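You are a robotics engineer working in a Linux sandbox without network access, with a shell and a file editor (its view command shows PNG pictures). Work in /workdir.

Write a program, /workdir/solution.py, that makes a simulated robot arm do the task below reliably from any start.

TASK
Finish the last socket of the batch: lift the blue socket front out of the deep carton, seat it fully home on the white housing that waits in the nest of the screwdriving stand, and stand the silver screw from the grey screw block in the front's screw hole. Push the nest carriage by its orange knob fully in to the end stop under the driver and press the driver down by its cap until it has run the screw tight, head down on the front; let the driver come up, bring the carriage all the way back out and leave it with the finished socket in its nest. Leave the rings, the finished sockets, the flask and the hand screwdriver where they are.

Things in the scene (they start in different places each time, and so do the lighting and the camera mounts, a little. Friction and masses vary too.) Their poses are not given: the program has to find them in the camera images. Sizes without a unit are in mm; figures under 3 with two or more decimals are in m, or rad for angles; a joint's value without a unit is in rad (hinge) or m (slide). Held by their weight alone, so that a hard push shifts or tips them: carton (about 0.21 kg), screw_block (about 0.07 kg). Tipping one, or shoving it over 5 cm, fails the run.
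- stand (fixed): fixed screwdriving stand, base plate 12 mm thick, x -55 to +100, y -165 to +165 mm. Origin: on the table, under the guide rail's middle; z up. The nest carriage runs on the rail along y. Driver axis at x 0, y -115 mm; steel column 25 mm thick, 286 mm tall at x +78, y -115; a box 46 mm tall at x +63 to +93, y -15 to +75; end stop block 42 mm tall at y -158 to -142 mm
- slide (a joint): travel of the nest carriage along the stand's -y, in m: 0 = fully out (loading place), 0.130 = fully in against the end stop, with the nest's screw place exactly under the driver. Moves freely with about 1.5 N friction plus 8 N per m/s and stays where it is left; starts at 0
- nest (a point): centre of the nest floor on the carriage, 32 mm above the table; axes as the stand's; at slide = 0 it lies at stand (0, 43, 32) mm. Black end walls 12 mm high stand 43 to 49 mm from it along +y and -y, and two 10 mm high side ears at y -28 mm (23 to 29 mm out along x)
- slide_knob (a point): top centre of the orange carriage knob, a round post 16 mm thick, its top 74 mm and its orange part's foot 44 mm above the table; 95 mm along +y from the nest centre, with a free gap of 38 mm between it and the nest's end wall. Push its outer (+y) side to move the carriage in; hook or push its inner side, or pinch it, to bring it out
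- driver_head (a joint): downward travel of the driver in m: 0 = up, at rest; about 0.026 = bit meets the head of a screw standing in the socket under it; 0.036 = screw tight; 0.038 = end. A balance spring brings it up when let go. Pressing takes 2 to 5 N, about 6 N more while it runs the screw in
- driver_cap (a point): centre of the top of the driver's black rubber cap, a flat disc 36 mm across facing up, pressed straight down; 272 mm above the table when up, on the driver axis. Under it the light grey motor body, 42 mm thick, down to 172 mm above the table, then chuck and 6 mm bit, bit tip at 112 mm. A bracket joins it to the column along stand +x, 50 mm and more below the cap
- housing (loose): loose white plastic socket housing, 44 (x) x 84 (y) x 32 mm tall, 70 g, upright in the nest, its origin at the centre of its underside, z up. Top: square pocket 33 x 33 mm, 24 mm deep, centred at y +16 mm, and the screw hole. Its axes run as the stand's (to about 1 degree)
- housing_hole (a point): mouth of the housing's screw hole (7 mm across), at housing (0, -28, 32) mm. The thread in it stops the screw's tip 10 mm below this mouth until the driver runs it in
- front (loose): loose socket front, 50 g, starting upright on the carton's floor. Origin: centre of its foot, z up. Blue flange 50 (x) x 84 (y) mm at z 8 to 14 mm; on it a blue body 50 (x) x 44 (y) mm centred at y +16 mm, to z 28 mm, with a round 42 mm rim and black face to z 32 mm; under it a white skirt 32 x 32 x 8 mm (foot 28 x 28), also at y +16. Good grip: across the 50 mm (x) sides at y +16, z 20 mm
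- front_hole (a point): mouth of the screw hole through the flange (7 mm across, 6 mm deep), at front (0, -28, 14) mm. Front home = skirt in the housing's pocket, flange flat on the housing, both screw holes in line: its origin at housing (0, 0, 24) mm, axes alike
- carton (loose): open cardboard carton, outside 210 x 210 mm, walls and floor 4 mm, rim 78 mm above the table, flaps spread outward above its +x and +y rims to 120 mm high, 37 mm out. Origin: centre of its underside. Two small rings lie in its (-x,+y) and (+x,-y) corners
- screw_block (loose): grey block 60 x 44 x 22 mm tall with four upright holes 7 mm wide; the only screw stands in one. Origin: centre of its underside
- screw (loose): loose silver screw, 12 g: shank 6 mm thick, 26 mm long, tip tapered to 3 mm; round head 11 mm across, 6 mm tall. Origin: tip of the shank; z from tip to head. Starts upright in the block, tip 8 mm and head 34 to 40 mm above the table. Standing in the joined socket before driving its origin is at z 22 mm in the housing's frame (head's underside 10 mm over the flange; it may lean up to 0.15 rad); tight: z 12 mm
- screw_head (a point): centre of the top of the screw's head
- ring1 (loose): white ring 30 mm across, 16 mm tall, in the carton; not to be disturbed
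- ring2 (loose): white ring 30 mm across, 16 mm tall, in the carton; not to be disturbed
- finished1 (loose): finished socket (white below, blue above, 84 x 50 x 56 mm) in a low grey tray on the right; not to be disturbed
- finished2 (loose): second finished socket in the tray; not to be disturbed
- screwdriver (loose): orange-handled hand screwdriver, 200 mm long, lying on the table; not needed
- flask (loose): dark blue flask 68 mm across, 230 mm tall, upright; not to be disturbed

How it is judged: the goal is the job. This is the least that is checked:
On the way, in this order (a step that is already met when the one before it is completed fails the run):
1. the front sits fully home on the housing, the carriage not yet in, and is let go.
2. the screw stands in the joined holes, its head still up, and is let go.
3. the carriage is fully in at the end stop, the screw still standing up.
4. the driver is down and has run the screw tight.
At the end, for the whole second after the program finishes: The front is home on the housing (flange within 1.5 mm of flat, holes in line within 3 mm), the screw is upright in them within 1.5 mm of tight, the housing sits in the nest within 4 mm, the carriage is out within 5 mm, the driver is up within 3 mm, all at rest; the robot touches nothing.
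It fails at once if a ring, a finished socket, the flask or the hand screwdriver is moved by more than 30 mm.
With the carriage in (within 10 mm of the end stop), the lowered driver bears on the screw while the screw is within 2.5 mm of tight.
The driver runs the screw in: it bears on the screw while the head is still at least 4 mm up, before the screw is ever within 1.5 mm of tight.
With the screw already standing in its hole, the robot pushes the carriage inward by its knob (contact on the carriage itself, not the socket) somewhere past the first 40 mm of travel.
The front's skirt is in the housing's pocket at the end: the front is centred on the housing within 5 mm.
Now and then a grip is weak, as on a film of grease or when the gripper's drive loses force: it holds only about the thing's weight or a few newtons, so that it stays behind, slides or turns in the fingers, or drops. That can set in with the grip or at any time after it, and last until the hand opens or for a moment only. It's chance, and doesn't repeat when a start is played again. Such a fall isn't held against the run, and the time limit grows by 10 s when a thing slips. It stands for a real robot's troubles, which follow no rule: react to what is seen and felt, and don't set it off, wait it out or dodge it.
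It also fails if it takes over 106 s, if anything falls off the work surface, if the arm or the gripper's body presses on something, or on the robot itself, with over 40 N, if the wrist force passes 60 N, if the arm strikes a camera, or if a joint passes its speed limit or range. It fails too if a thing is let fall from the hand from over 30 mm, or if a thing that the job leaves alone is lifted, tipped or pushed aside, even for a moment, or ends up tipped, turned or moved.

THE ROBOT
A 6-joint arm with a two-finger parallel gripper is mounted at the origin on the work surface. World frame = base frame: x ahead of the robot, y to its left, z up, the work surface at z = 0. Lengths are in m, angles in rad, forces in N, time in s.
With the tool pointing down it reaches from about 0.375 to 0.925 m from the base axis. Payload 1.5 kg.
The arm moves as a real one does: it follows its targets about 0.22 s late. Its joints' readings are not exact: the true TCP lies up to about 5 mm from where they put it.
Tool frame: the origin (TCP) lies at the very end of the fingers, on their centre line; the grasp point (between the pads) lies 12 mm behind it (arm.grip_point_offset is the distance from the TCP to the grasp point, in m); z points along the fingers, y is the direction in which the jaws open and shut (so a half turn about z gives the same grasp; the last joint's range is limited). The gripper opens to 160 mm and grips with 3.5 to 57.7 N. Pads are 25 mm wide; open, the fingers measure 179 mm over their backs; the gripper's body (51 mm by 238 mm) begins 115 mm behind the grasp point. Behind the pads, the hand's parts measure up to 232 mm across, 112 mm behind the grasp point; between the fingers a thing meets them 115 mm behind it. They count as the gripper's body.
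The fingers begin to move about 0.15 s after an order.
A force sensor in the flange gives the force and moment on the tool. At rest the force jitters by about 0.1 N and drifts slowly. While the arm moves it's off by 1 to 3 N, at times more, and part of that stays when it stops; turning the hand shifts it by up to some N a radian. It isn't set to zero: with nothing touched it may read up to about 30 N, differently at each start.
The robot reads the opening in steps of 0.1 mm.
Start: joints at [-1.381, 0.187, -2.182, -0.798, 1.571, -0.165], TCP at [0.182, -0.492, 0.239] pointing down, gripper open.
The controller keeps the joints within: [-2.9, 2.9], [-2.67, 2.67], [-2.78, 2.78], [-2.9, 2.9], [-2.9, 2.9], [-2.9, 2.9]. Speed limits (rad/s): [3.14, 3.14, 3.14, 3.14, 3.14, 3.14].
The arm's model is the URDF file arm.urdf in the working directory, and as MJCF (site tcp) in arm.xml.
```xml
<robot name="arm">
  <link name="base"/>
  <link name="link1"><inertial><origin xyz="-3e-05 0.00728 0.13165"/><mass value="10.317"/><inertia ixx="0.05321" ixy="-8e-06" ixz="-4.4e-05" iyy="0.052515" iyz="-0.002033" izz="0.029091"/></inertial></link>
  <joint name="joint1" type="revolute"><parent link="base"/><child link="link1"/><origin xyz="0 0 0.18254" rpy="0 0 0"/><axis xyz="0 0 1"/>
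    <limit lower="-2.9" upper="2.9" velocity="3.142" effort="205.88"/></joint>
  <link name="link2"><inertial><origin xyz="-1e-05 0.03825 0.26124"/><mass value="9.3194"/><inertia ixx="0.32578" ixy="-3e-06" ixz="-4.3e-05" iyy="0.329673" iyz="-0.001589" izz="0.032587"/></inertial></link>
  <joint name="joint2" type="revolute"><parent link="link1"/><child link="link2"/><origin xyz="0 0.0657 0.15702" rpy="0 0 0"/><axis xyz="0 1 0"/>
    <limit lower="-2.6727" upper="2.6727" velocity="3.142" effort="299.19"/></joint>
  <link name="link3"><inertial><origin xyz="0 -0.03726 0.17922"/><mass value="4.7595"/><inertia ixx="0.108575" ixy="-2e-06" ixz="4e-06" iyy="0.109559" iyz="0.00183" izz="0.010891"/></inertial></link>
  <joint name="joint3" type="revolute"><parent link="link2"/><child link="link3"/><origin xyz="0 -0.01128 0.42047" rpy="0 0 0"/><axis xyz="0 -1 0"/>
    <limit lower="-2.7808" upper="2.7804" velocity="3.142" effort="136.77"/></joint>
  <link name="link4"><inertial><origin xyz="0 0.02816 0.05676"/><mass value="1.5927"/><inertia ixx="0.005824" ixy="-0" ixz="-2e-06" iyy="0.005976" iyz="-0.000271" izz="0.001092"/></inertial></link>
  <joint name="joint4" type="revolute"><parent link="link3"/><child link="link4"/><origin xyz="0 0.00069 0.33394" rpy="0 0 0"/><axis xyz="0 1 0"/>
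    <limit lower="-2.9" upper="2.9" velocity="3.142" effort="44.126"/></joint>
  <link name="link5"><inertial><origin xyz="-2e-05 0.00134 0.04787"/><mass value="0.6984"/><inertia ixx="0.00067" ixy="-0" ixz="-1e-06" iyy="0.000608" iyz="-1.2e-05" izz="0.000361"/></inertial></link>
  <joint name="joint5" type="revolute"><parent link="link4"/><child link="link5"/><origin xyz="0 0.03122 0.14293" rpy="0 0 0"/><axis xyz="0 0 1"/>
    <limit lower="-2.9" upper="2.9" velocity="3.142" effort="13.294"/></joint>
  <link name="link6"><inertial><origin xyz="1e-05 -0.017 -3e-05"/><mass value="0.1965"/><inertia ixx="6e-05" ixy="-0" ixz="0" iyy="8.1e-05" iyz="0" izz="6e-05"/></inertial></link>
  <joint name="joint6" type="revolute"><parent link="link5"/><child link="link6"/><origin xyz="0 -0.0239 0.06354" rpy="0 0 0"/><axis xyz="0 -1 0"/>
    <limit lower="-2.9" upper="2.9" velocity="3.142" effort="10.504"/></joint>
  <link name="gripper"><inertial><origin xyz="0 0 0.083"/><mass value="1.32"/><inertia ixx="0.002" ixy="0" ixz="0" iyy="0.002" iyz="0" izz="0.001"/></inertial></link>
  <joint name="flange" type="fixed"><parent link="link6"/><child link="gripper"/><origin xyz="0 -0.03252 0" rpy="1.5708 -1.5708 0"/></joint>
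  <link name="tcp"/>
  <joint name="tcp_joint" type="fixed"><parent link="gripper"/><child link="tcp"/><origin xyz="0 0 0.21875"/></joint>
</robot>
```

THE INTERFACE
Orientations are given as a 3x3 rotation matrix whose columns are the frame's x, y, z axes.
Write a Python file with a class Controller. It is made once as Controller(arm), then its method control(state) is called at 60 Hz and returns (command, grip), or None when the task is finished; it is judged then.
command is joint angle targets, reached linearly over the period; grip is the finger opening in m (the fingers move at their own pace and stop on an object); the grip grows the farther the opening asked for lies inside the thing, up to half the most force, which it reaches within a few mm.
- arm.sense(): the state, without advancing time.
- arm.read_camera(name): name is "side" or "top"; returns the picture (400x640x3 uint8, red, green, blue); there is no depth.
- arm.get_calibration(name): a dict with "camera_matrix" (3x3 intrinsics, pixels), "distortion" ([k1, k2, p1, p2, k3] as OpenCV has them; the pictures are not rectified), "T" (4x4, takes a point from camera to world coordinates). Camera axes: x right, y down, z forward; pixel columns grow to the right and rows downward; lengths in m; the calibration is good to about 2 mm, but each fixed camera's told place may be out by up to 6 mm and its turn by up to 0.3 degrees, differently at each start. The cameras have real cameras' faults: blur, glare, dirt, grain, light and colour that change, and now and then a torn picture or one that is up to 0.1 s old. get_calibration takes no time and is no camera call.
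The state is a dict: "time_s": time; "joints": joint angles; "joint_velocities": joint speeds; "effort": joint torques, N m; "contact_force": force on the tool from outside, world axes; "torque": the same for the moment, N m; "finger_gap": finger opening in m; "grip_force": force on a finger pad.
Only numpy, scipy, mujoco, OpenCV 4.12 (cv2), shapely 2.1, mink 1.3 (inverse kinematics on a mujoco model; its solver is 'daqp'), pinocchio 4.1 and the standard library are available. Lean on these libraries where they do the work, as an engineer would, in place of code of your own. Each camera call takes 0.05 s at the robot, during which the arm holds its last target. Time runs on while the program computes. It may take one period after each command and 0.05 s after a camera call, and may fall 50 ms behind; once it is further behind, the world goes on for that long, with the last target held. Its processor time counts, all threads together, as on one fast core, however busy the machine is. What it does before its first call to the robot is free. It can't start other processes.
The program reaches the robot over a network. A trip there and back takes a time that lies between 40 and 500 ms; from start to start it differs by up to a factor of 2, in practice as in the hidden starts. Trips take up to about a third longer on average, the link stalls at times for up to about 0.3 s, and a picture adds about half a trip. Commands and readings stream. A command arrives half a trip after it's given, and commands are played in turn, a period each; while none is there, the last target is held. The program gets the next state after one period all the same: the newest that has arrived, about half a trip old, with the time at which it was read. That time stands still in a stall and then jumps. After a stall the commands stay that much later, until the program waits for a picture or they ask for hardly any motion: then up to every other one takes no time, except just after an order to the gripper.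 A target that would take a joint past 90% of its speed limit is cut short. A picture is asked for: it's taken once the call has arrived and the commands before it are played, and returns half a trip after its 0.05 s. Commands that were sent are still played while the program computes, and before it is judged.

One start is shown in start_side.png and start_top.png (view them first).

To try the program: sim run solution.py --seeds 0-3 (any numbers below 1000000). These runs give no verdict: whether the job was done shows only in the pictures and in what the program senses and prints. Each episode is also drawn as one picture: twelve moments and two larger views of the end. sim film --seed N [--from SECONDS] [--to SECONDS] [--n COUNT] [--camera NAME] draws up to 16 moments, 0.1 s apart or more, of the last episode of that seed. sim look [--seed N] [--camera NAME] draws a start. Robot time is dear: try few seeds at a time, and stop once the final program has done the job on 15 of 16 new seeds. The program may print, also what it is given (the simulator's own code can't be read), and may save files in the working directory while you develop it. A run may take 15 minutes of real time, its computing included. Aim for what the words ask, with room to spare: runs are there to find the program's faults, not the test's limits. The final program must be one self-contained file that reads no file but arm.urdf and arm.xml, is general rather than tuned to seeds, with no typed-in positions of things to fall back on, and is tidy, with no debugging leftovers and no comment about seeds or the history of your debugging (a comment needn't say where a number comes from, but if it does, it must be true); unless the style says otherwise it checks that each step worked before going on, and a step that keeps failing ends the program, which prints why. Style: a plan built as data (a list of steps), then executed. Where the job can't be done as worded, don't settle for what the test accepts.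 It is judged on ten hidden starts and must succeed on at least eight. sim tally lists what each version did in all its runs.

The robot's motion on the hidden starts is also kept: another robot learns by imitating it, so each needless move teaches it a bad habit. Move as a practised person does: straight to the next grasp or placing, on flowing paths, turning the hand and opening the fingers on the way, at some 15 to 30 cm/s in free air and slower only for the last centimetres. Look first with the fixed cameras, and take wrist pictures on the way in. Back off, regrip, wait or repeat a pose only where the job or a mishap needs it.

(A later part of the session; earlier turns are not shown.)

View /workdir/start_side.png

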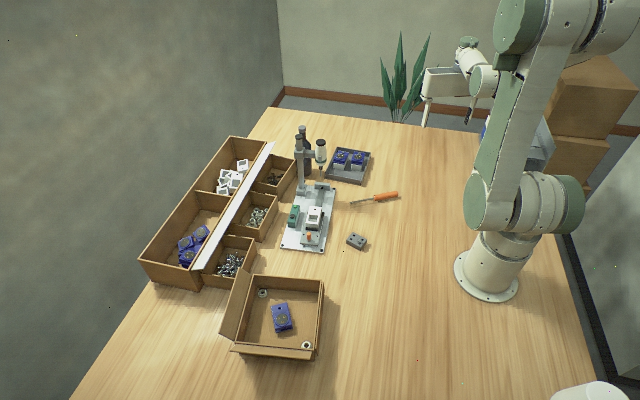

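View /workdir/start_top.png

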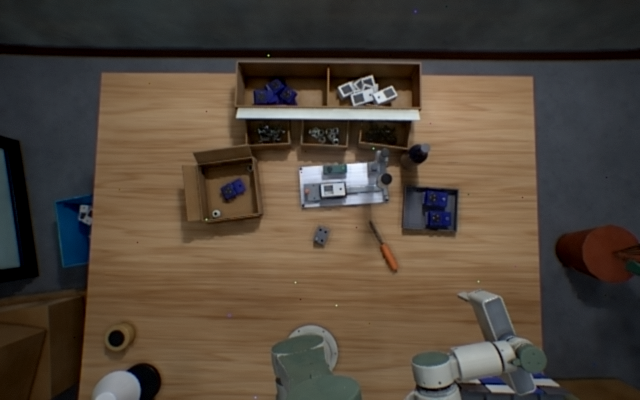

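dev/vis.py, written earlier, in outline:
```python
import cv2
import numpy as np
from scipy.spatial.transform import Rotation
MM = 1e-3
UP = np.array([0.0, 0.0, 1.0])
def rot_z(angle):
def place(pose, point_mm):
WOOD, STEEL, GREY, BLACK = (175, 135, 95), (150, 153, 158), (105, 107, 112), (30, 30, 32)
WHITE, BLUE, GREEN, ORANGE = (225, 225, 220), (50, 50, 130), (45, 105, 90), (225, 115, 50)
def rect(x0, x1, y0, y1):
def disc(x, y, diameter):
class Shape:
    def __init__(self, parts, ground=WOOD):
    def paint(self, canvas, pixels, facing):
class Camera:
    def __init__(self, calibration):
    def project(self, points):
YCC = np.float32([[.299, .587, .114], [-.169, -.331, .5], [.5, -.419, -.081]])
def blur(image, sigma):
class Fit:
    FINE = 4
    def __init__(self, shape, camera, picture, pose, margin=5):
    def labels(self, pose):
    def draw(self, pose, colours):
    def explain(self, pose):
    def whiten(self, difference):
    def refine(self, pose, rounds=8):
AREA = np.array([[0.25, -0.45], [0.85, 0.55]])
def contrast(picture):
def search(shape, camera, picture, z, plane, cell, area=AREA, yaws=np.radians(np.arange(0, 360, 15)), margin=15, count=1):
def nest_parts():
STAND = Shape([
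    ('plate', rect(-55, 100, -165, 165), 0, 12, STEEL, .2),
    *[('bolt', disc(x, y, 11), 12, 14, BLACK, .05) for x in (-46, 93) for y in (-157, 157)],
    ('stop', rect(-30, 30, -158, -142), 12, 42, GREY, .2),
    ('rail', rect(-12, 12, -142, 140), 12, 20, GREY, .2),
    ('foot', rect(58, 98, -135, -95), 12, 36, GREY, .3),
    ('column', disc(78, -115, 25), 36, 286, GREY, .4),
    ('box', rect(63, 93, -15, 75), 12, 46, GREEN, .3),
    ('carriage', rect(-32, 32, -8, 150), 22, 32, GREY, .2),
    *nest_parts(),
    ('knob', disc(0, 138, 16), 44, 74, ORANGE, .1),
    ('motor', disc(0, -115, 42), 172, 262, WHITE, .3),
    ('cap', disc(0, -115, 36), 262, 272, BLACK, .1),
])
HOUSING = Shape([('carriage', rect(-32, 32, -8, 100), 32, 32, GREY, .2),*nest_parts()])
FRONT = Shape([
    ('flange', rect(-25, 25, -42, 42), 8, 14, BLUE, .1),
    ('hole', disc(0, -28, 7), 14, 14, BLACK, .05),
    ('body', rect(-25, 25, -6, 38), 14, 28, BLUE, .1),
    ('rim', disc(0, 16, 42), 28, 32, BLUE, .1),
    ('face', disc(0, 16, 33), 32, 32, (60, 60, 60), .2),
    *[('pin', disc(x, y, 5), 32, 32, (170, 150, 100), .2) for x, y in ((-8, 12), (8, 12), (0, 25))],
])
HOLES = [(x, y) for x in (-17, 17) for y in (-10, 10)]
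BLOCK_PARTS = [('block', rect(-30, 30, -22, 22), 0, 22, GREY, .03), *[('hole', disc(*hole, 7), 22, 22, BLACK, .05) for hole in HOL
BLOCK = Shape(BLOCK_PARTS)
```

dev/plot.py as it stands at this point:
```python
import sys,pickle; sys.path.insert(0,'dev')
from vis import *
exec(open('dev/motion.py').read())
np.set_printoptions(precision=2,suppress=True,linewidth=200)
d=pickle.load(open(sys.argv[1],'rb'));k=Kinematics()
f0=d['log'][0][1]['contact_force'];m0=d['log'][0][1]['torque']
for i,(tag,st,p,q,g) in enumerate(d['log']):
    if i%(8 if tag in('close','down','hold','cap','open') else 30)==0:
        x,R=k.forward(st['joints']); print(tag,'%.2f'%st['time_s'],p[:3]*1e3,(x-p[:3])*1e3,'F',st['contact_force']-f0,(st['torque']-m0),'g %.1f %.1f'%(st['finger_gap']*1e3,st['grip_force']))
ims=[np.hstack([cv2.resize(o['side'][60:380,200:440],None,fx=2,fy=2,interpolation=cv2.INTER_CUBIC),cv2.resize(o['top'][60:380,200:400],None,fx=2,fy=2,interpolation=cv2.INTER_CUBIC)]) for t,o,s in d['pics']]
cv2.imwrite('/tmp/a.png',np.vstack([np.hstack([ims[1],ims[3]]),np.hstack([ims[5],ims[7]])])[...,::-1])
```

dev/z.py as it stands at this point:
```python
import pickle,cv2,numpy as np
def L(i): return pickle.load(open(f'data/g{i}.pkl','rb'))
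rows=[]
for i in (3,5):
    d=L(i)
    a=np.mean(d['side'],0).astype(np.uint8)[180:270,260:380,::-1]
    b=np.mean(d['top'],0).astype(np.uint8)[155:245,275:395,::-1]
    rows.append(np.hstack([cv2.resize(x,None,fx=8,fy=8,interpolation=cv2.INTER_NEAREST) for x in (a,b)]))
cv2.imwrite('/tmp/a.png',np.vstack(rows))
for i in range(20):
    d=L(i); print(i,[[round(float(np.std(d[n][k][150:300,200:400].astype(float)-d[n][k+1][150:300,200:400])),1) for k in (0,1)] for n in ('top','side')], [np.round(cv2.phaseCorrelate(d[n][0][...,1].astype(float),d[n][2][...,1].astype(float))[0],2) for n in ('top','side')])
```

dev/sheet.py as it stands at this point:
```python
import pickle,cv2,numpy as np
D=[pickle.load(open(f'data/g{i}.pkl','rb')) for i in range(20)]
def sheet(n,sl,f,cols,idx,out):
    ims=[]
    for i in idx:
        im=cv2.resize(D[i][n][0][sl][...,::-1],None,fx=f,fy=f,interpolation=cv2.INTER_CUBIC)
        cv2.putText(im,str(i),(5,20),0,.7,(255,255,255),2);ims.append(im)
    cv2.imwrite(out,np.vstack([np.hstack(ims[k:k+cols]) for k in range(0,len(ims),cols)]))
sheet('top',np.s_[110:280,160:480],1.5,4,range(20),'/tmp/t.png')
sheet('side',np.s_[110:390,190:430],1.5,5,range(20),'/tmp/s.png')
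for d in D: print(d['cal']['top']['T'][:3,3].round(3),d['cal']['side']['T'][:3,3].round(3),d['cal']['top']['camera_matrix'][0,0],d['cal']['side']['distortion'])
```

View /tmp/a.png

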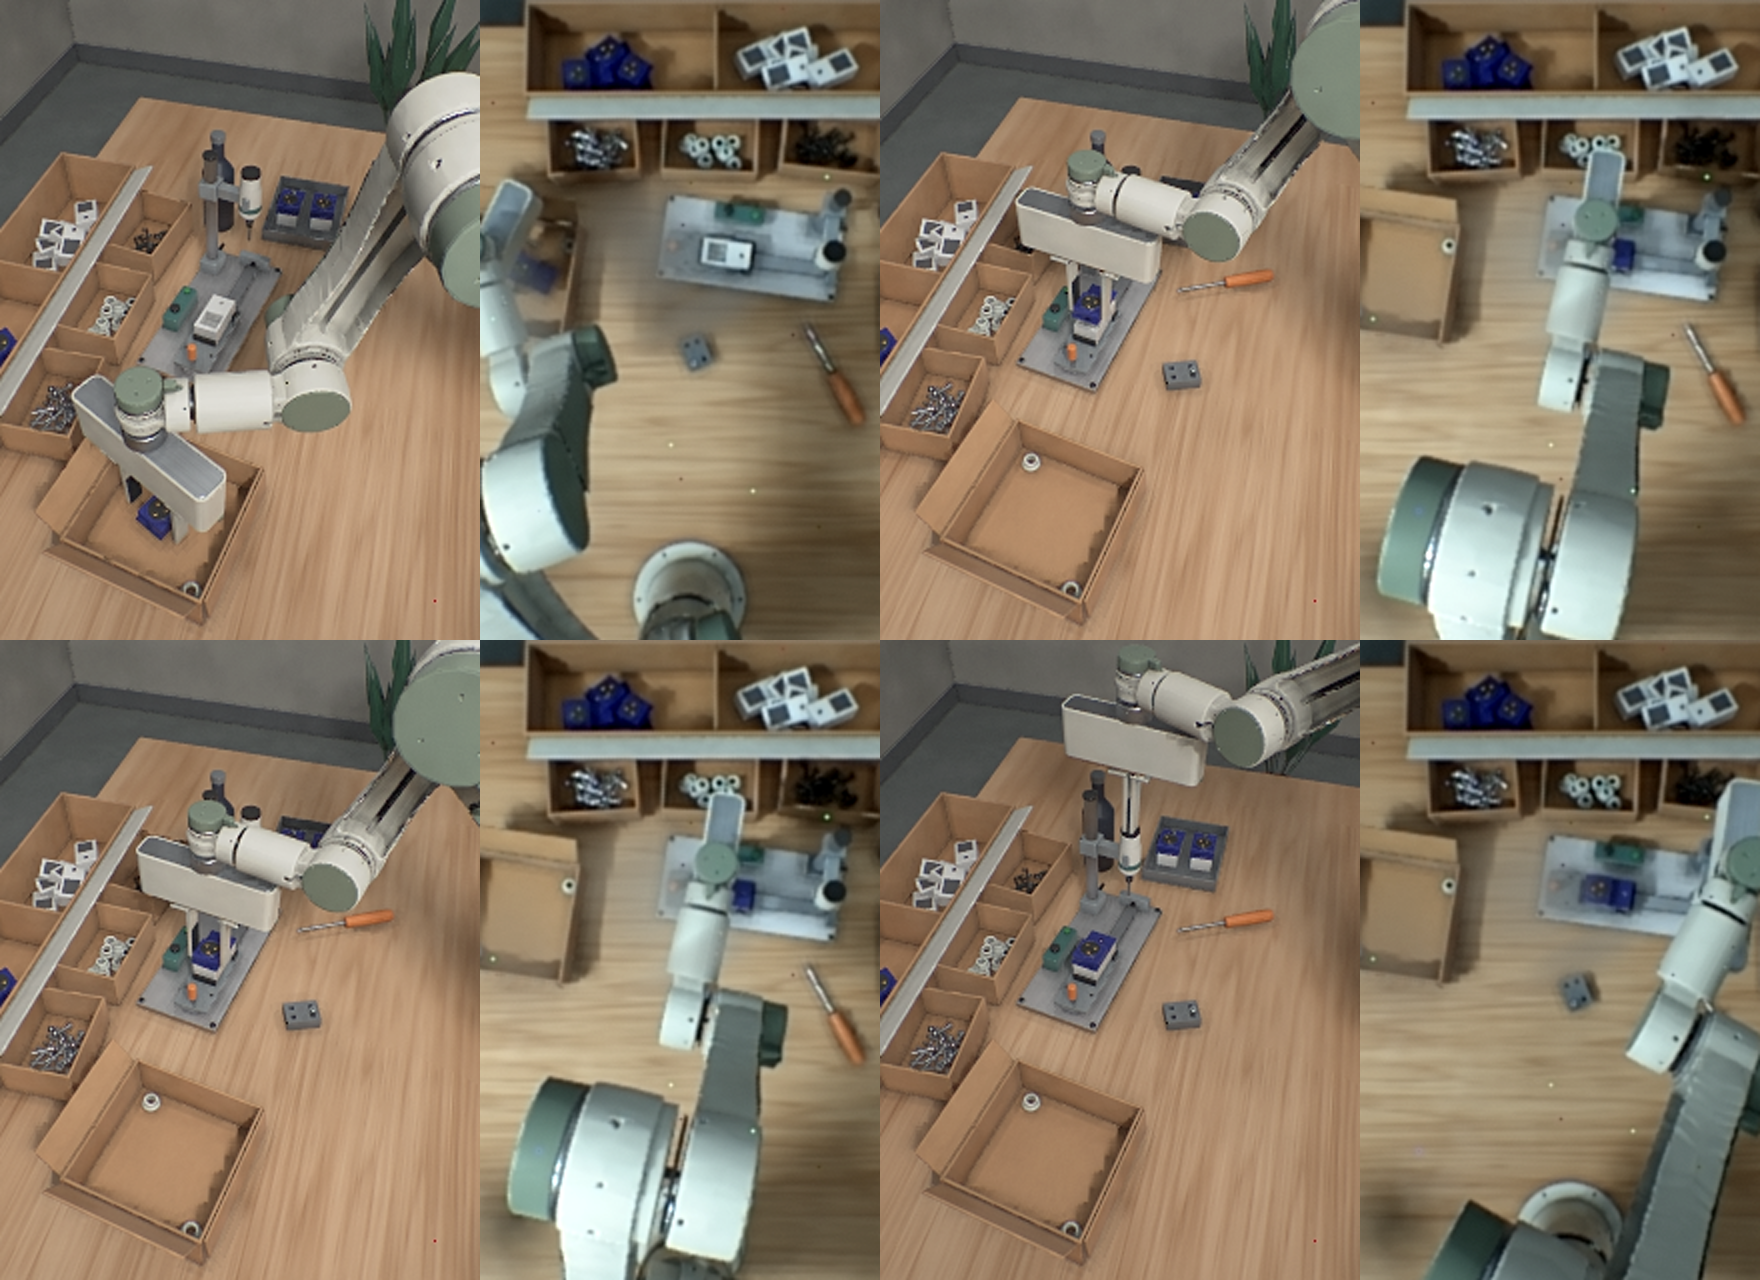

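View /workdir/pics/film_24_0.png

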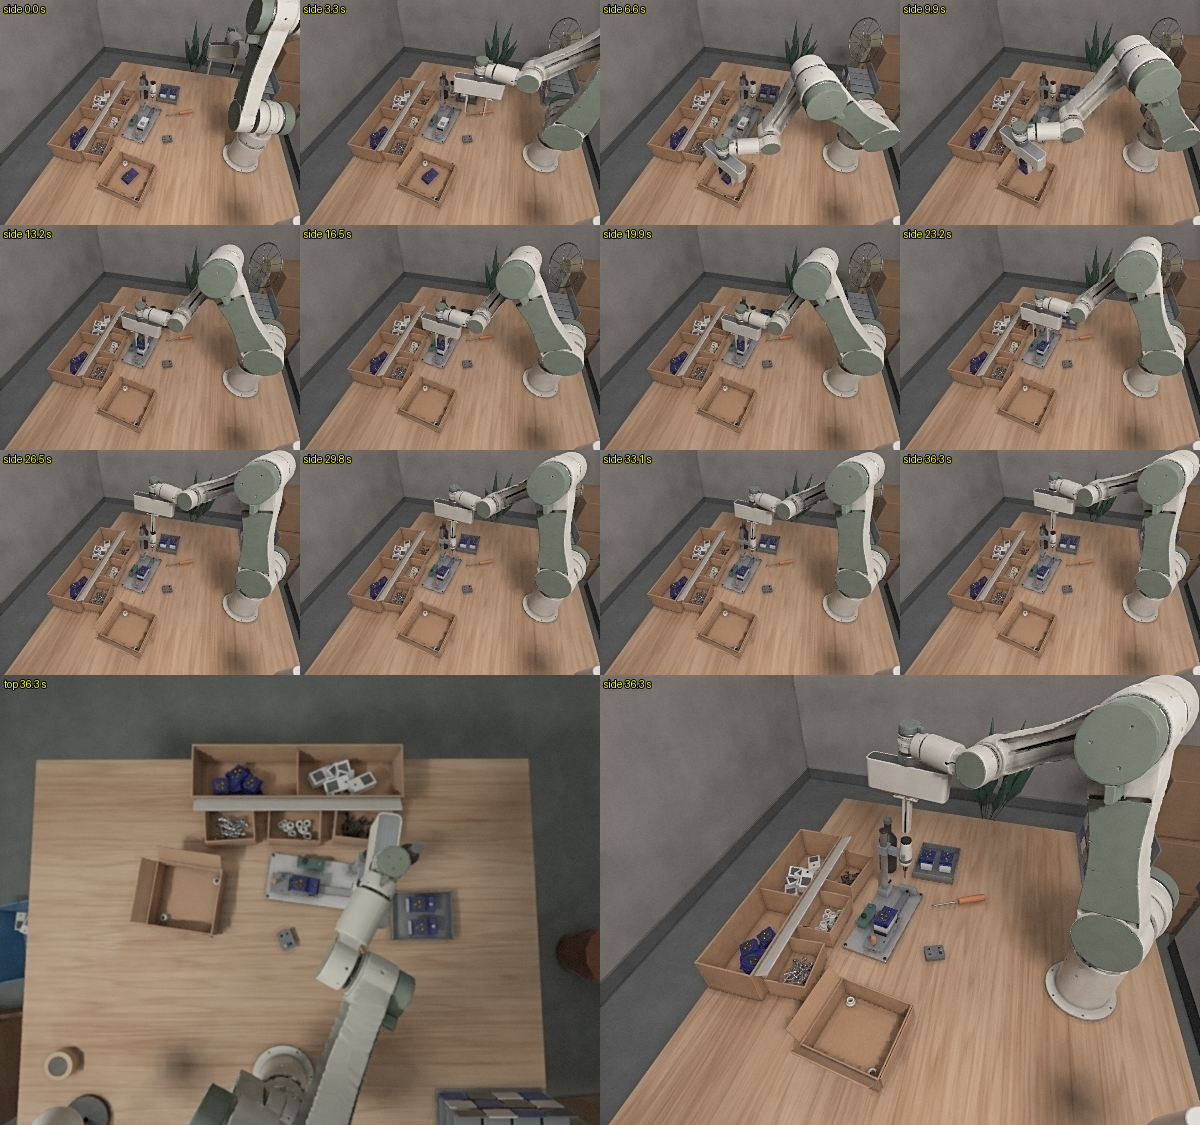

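```bash
cd /workdir; cat > dev/t6.py <<'E'
import sys,pickle; sys.path.insert(0,'dev')
from vis import *
exec(open('dev/motion.py').read())
np.set_printoptions(precision=2,suppress=True,linewidth=200)
k=Kinematics();rows=[]
for s in (0,1):
    d=pickle.load(open(f'data/p{s}.pkl','rb'));c=cameras(d['cal'])['side'];row=[]
    for j in (1,3,5,6):
        t,o,st=d['pics'][j];p,R=k.forward(st['joints']);u=np.int32(c.project(p))
        row.append(cv2.resize(o['side'][u[1]-50:u[1]+20,u[0]-25:u[0]+25],None,fx=9,fy=9,interpolation=cv2.INTER_CUBIC))
    rows.append(np.hstack(row))
    last=None
    for tag,st,p,q,g in d['log']:
        x,R=k.forward(st['joints'])
        if tag=='cap' and (.262<x[2]<.276 or x[2]<.236) and st['time_s']<31.9 and np.random.rand()<(.6 if x[2]>.25 else .1): print(s,'%.2f'%st['time_s'],'%.1f'%(x[2]*1e3),st['contact_force'],st['torque'])
    for tg in ('hold','cap'):
        L=[l for l in d['log'] if l[0]==tg]; l=L[55] if tg=='hold' else L[-95]; l0=[l for l in d['log'] if l[0]==('down' if tg=='hold' else tg)][0]
        print(tg,k.forward(l[1]['joints'])[0]*1e3,l[2]*1e3,(l[1]['joints']-l[3])*1e3,l[1]['effort']-l0[1]['effort'],l[1]['contact_force']-l0[1]['contact_force'])
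cv2.imwrite('/tmp/a.png',np.vstack(rows)[...,::-1])
E
python dev/t6.py
```

View /tmp/a.png

```text
0 27.23 275.8 [  6.73   7.08 -13.35] [ 0.3  -0.12  0.09]
0 27.25 275.6 [  7.02   6.51 -13.4 ] [ 0.31 -0.11  0.09]
0 27.29 275.4 [  7.12   6.87 -13.2 ] [ 0.31 -0.13  0.08]
0 27.31 275.3 [  6.98   6.69 -13.32] [ 0.29 -0.12  0.09]
0 27.32 275.3 [  7.39   7.25 -12.77] [ 0.3  -0.12  0.09]
0 27.34 275.3 [  7.05   7.11 -12.72] [ 0.3  -0.12  0.09]
0 27.37 275.4 [  6.99   6.6  -12.94] [ 0.29 -0.12  0.09]
0 27.42 275.1 [  6.9    6.8  -12.01] [ 0.28 -0.13  0.09]
0 27.45 274.6 [  6.89   6.69 -11.91] [ 0.29 -0.12  0.09]
0 27.47 274.3 [  6.48   7.08 -11.81] [ 0.29 -0.12  0.09]
0 27.48 274.0 [  6.43   7.01 -11.81] [ 0.3  -0.11  0.07]
0 27.50 273.6 [  6.9    7.44 -11.92] [ 0.29 -0.12  0.08]
0 27.52 273.1 [  7.15   7.46 -11.97] [ 0.29 -0.12  0.09]
0 27.59 271.2 [  6.46   7.48 -12.19] [ 0.3  -0.11  0.09]
0 27.61 270.8 [  6.52   6.93 -12.3 ] [ 0.3  -0.1   0.08]
0 27.62 270.4 [  6.43   6.7  -12.27] [ 0.29 -0.1   0.08]
0 27.63 270.2 [  6.22   7.16 -12.37] [ 0.29 -0.1   0.09]
0 27.66 269.7 [  6.58   7.14 -12.63] [ 0.29 -0.11  0.09]
0 27.68 269.3 [  6.29   7.   -13.17] [ 0.29 -0.12  0.09]
0 27.70 268.8 [  6.54   6.56 -12.43] [ 0.31 -0.08  0.08]
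0 27.73 268.3 [  5.09   7.28 -10.73] [0.47 0.25 0.07]
0 27.75 268.1 [ 4.25  7.51 -9.15] [0.54 0.43 0.08]
0 27.83 266.2 [  4.31   8.12 -10.05] [0.51 0.33 0.08]
0 27.84 266.0 [ 4.44  7.72 -9.68] [0.51 0.32 0.08]
0 27.86 265.6 [ 4.68  7.48 -9.73] [0.53 0.33 0.09]
0 27.93 264.0 [ 4.63  7.15 -9.74] [0.5  0.36 0.08]
0 27.93 264.0 [ 4.63  7.15 -9.74] [0.5  0.36 0.08]
0 27.93 264.0 [ 4.63  7.15 -9.74] [0.5  0.36 0.08]
0 27.97 263.0 [ 4.45  6.95 -9.89] [0.51 0.33 0.08]
0 30.67 235.6 [ 4.98  7.81 -7.78] [0.57 0.36 0.07]
0 30.68 235.5 [ 4.84  7.81 -7.66] [0.59 0.36 0.07]
0 31.71 231.0 [-0.5  10.87 -1.19] [1.32 1.71 0.05]
0 31.82 230.9 [-3.08 12.4   3.23] [1.72 2.48 0.06]
0 31.82 230.9 [-3.08 12.4   3.23] [1.72 2.48 0.06]
hold [615.94 -48.61  65.88] [ 613.93  -47.56   62.16 -147.89] [ 0.15 -5.05 -0.18 -3.36 -2.48  3.35] [ 2.11 12.3  -0.71  1.39 -0.36 -0.14] [-15.56   3.33  30.2 ]
cap [ 588.51 -219.78  230.81] [ 588.29 -219.66  227.17 -147.89] [ 0.47 -6.25  0.75  2.8  -1.08  0.11] [ 1.07 17.27 -4.16 -0.84 -0.15 -0.06] [-24.83  13.26  33.54]
1 26.43 275.6 [ 0.44 -8.45 -3.43] [ 0.02 -0.    0.03]
1 26.45 275.2 [ 0.06 -7.95 -3.13] [ 0.02 -0.    0.03]
1 26.47 274.8 [ 0.35 -7.42 -3.62] [0.02 0.   0.02]
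1 26.52 273.5 [ 0.38 -8.09 -3.15] [ 0.02 -0.02  0.04]
1 26.55 273.0 [ 0.24 -8.41 -3.12] [ 0.01 -0.01  0.04]
1 26.57 272.6 [ 0.63 -7.57 -3.41] [0.02 0.   0.02]
1 26.57 272.4 [ 0.39 -7.98 -3.27] [ 0.02 -0.01  0.03]
1 26.59 272.0 [ 0.16 -7.14 -3.39] [ 0.02 -0.    0.02]
1 26.62 271.5 [ 0.76 -7.6  -3.26] [ 0.01 -0.01  0.03]
1 26.63 271.1 [ 0.33 -7.76 -2.65] [ 0.01 -0.01  0.03]
1 26.65 270.7 [ 0.45 -8.03 -2.07] [-0.   -0.01  0.04]
1 26.68 270.2 [ 0.34 -8.2  -2.52] [ 0.01 -0.    0.03]
1 26.73 268.9 [-0.05 -8.11 -2.16] [ 0.03 -0.    0.03]
1 26.77 268.4 [-0.43 -7.92 -0.85] [0.09 0.21 0.02]
1 26.80 267.9 [-1.78 -7.67  0.19] [0.18 0.43 0.01]
1 26.80 267.9 [-1.78 -7.67  0.19] [0.18 0.43 0.01]
1 26.80 267.9 [-1.78 -7.67  0.19] [0.18 0.43 0.01]
1 26.80 267.9 [-1.78 -7.67  0.19] [0.18 0.43 0.01]
1 26.80 267.9 [-1.78 -7.67  0.19] [0.18 0.43 0.01]
1 26.80 267.9 [-1.78 -7.67  0.19] [0.18 0.43 0.01]
1 26.92 265.3 [-1.36 -6.84  0.16] [0.21 0.41 0.02]
1 27.00 263.3 [-0.8  -7.05  0.19] [0.18 0.38 0.02]
1 29.72 235.8 [ 0.02 -7.11  1.82] [0.14 0.19 0.02]
1 29.81 235.4 [-0.51 -7.27  1.47] [0.13 0.2  0.01]
1 29.93 234.8 [-0.28 -7.42  1.8 ] [0.15 0.19 0.02]
1 30.07 234.0 [-0.06 -7.4   2.16] [0.14 0.2  0.02]
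1 30.20 233.4 [-0.48 -7.04  1.39] [0.16 0.19 0.01]
1 30.28 233.0 [-0.2  -7.04  1.62] [0.16 0.18 0.03]
1 30.45 232.2 [ 0.34 -6.44  1.51] [0.19 0.18 0.03]
1 30.64 231.2 [-0.17 -6.66  1.93] [0.19 0.17 0.03]
1 30.82 230.9 [-5.05 -3.96  8.14] [0.77 1.54 0.  ]
1 30.88 230.9 [-6.47 -3.59 10.04] [0.88 1.87 0.  ]
1 30.93 230.9 [-8.03 -2.94 12.26] [1.09 2.3  0.01]
1 30.95 230.9 [-8.82 -2.68 12.8 ] [1.15 2.45 0.  ]
1 31.05 230.9 [-12.01  -1.38  16.3 ] [1.47 3.21 0.01]
1 31.09 230.9 [-12.97  -0.87  18.31] [1.6  3.53 0.  ]
1 31.30 230.8 [-17.48   0.56  23.59] [2.08 4.64 0.  ]
hold [591.46 -10.31  66.14] [588.69  -8.7   62.08 138.52] [-0.13 -4.95  0.44 -4.96 -3.88  1.15] [-0.08 11.84 -1.48  2.05  0.22  0.14] [-12.98  -1.22  29.08]
cap [ 612.91 -181.13  230.83] [ 612.71 -181.03  227.92  138.52] [ 0.33 -4.84  0.65  2.19 -0.78  0.15] [ 1.36 12.75 -4.27 -0.05 -0.31  0.18] [-19.1    8.31  27.4 ]
```

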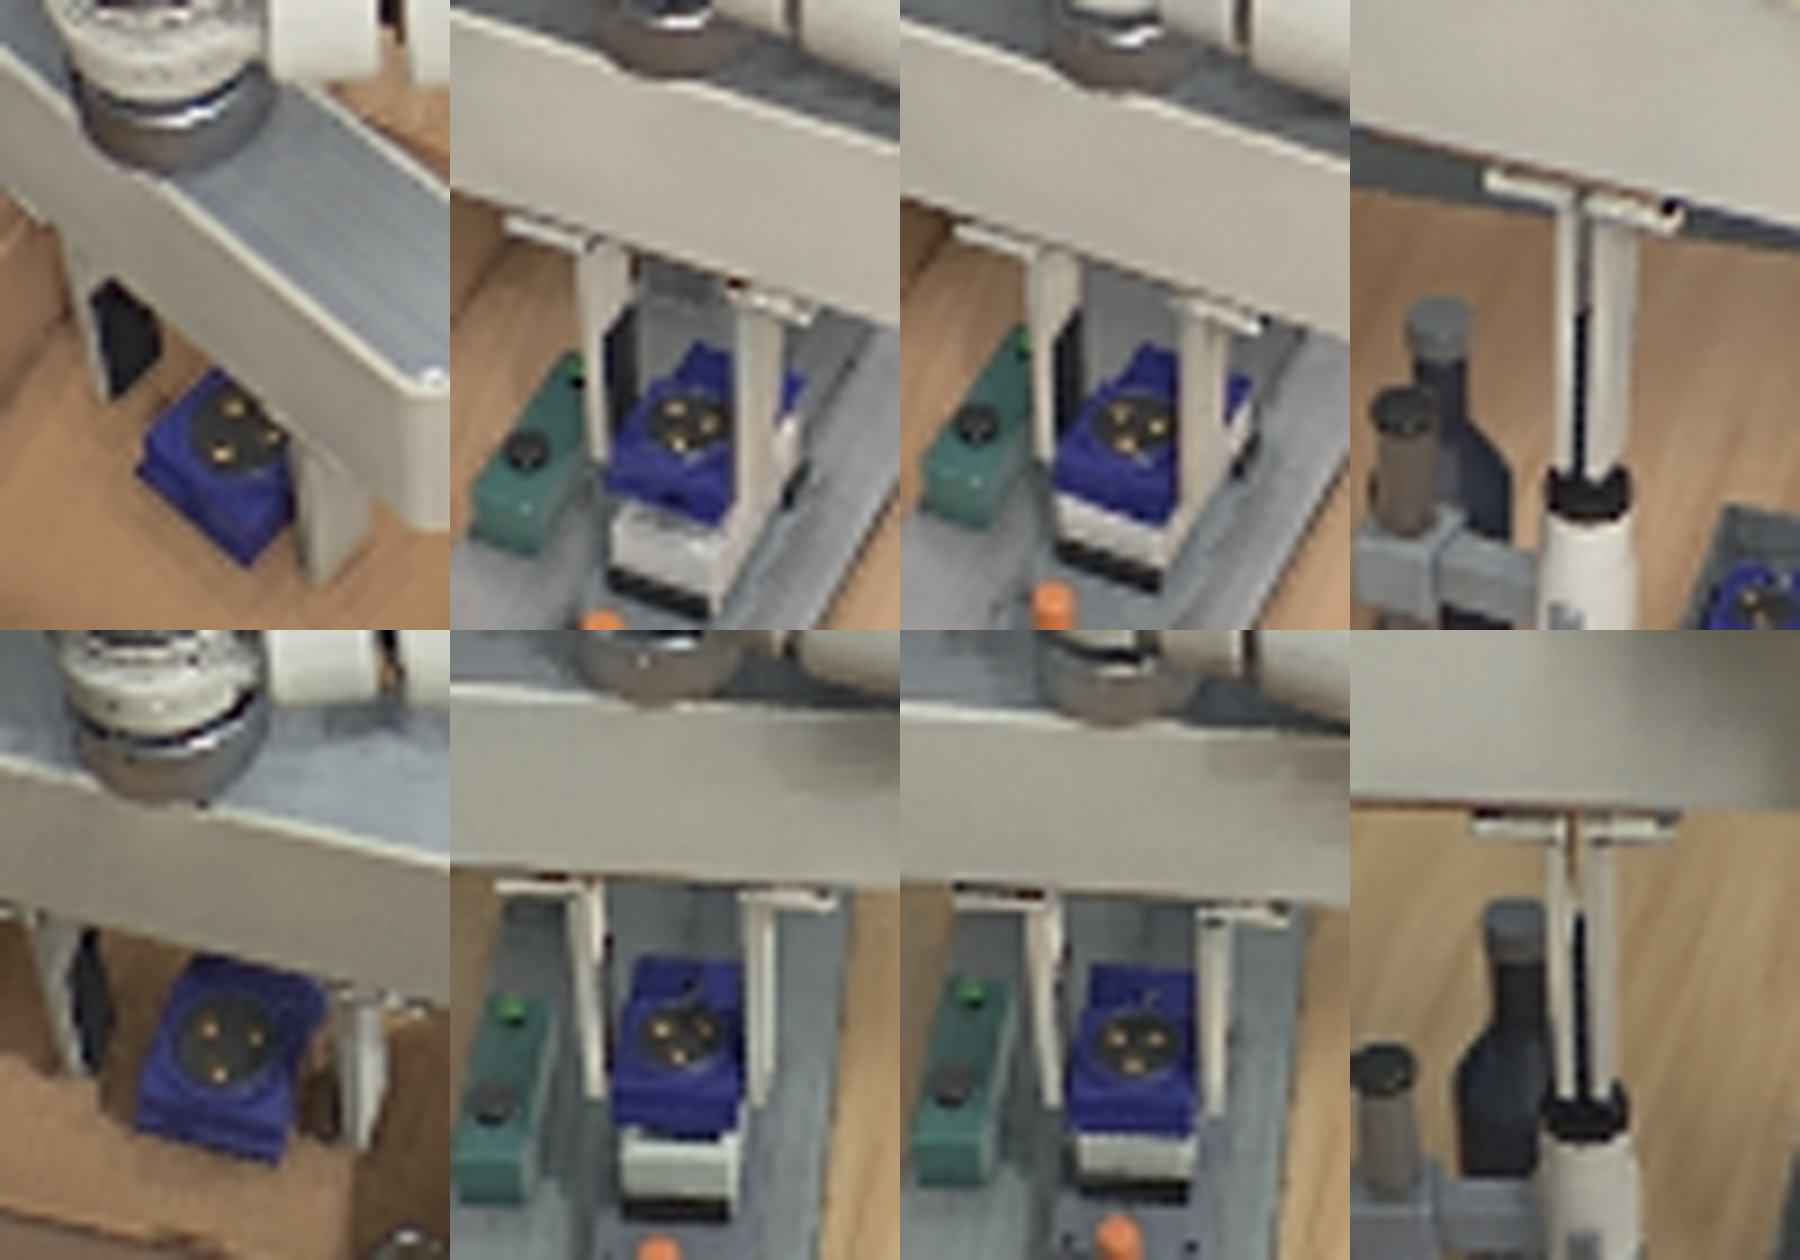

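```bash
cd /workdir; cat > dev/t7.py <<'E'
import sys,pickle; sys.path.insert(0,'dev')
from vis import *
exec(open('dev/motion.py').read())
np.set_printoptions(precision=4,suppress=True,linewidth=200)
k=Kinematics();q0=np.array([-1.381, 0.187, -2.182, -0.798, 1.571, -0.165])
Q=np.array([pickle.load(open(f'data/g{i}.pkl','rb'))['s0']['joints'] for i in range(20)]);b=Q.mean(0)-q0;print(b,Q.std(0))
d=pickle.load(open('data/p0.pkl','rb'))
for t,o,st in d['pics']: print(t,k.forward(st['joints'])[0],k.forward(st['joints']-b)[0]-k.forward(st['joints'])[0],k.forward(st['joints']-b)[1][:,2],st['effort'])
E
python dev/t7.py
```

```text
[-0.0002  0.0055  0.0004  0.0061 -0.0002 -0.0002] [0. 0. 0. 0. 0. 0.]
start [ 0.182  -0.4902  0.2345] [ 0.0005 -0.002   0.0039] [ 0.0002  0.0002 -1.    ] [ -0.1746 -32.0094  21.6518  -4.9986   0.0247   0.0085]
pre [0.5902 0.3042 0.0141] [0.0029 0.0013 0.0048] [ 0.0108  0.0041 -0.9999] [  2.7922 -55.7182  13.1809  -5.9228  -0.1726  -0.0297]
grasp [0.5902 0.3042 0.0141] [0.0029 0.0013 0.0048] [ 0.0107  0.0039 -0.9999] [  2.1975 -55.712   11.0561  -5.9307  -0.0983  -0.1652]
hover [ 0.614  -0.0475  0.084 ] [ 0.0028 -0.0004  0.0045] [ 0.011  -0.0022 -0.9999] [ -3.1529 -48.0631  12.3325  -6.0494   0.1003  -0.1184]
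hover [ 0.6139 -0.0475  0.084 ] [ 0.0028 -0.0004  0.0045] [ 0.011  -0.0022 -0.9999] [ -3.3335 -48.1039  12.3601  -5.9999   0.031   -0.0889]
down [ 0.6159 -0.0486  0.0659] [ 0.0029 -0.0004  0.0045] [ 0.0185 -0.0064 -0.9998] [ -0.8761 -35.7721  11.6696  -4.6085  -0.1679  -0.2132]
cap [ 0.5883 -0.2197  0.2801] [ 0.0017 -0.0007  0.0045] [ 0.0101 -0.0051 -0.9999] [ -3.1396 -38.3672  20.997   -5.9039   0.0554  -0.1276]
capdown [ 0.5885 -0.2198  0.2308] [ 0.0019 -0.0008  0.0045] [ 0.0131 -0.0081 -0.9999] [ -1.953  -22.5799  17.603   -6.6962  -0.0665  -0.1204]
```

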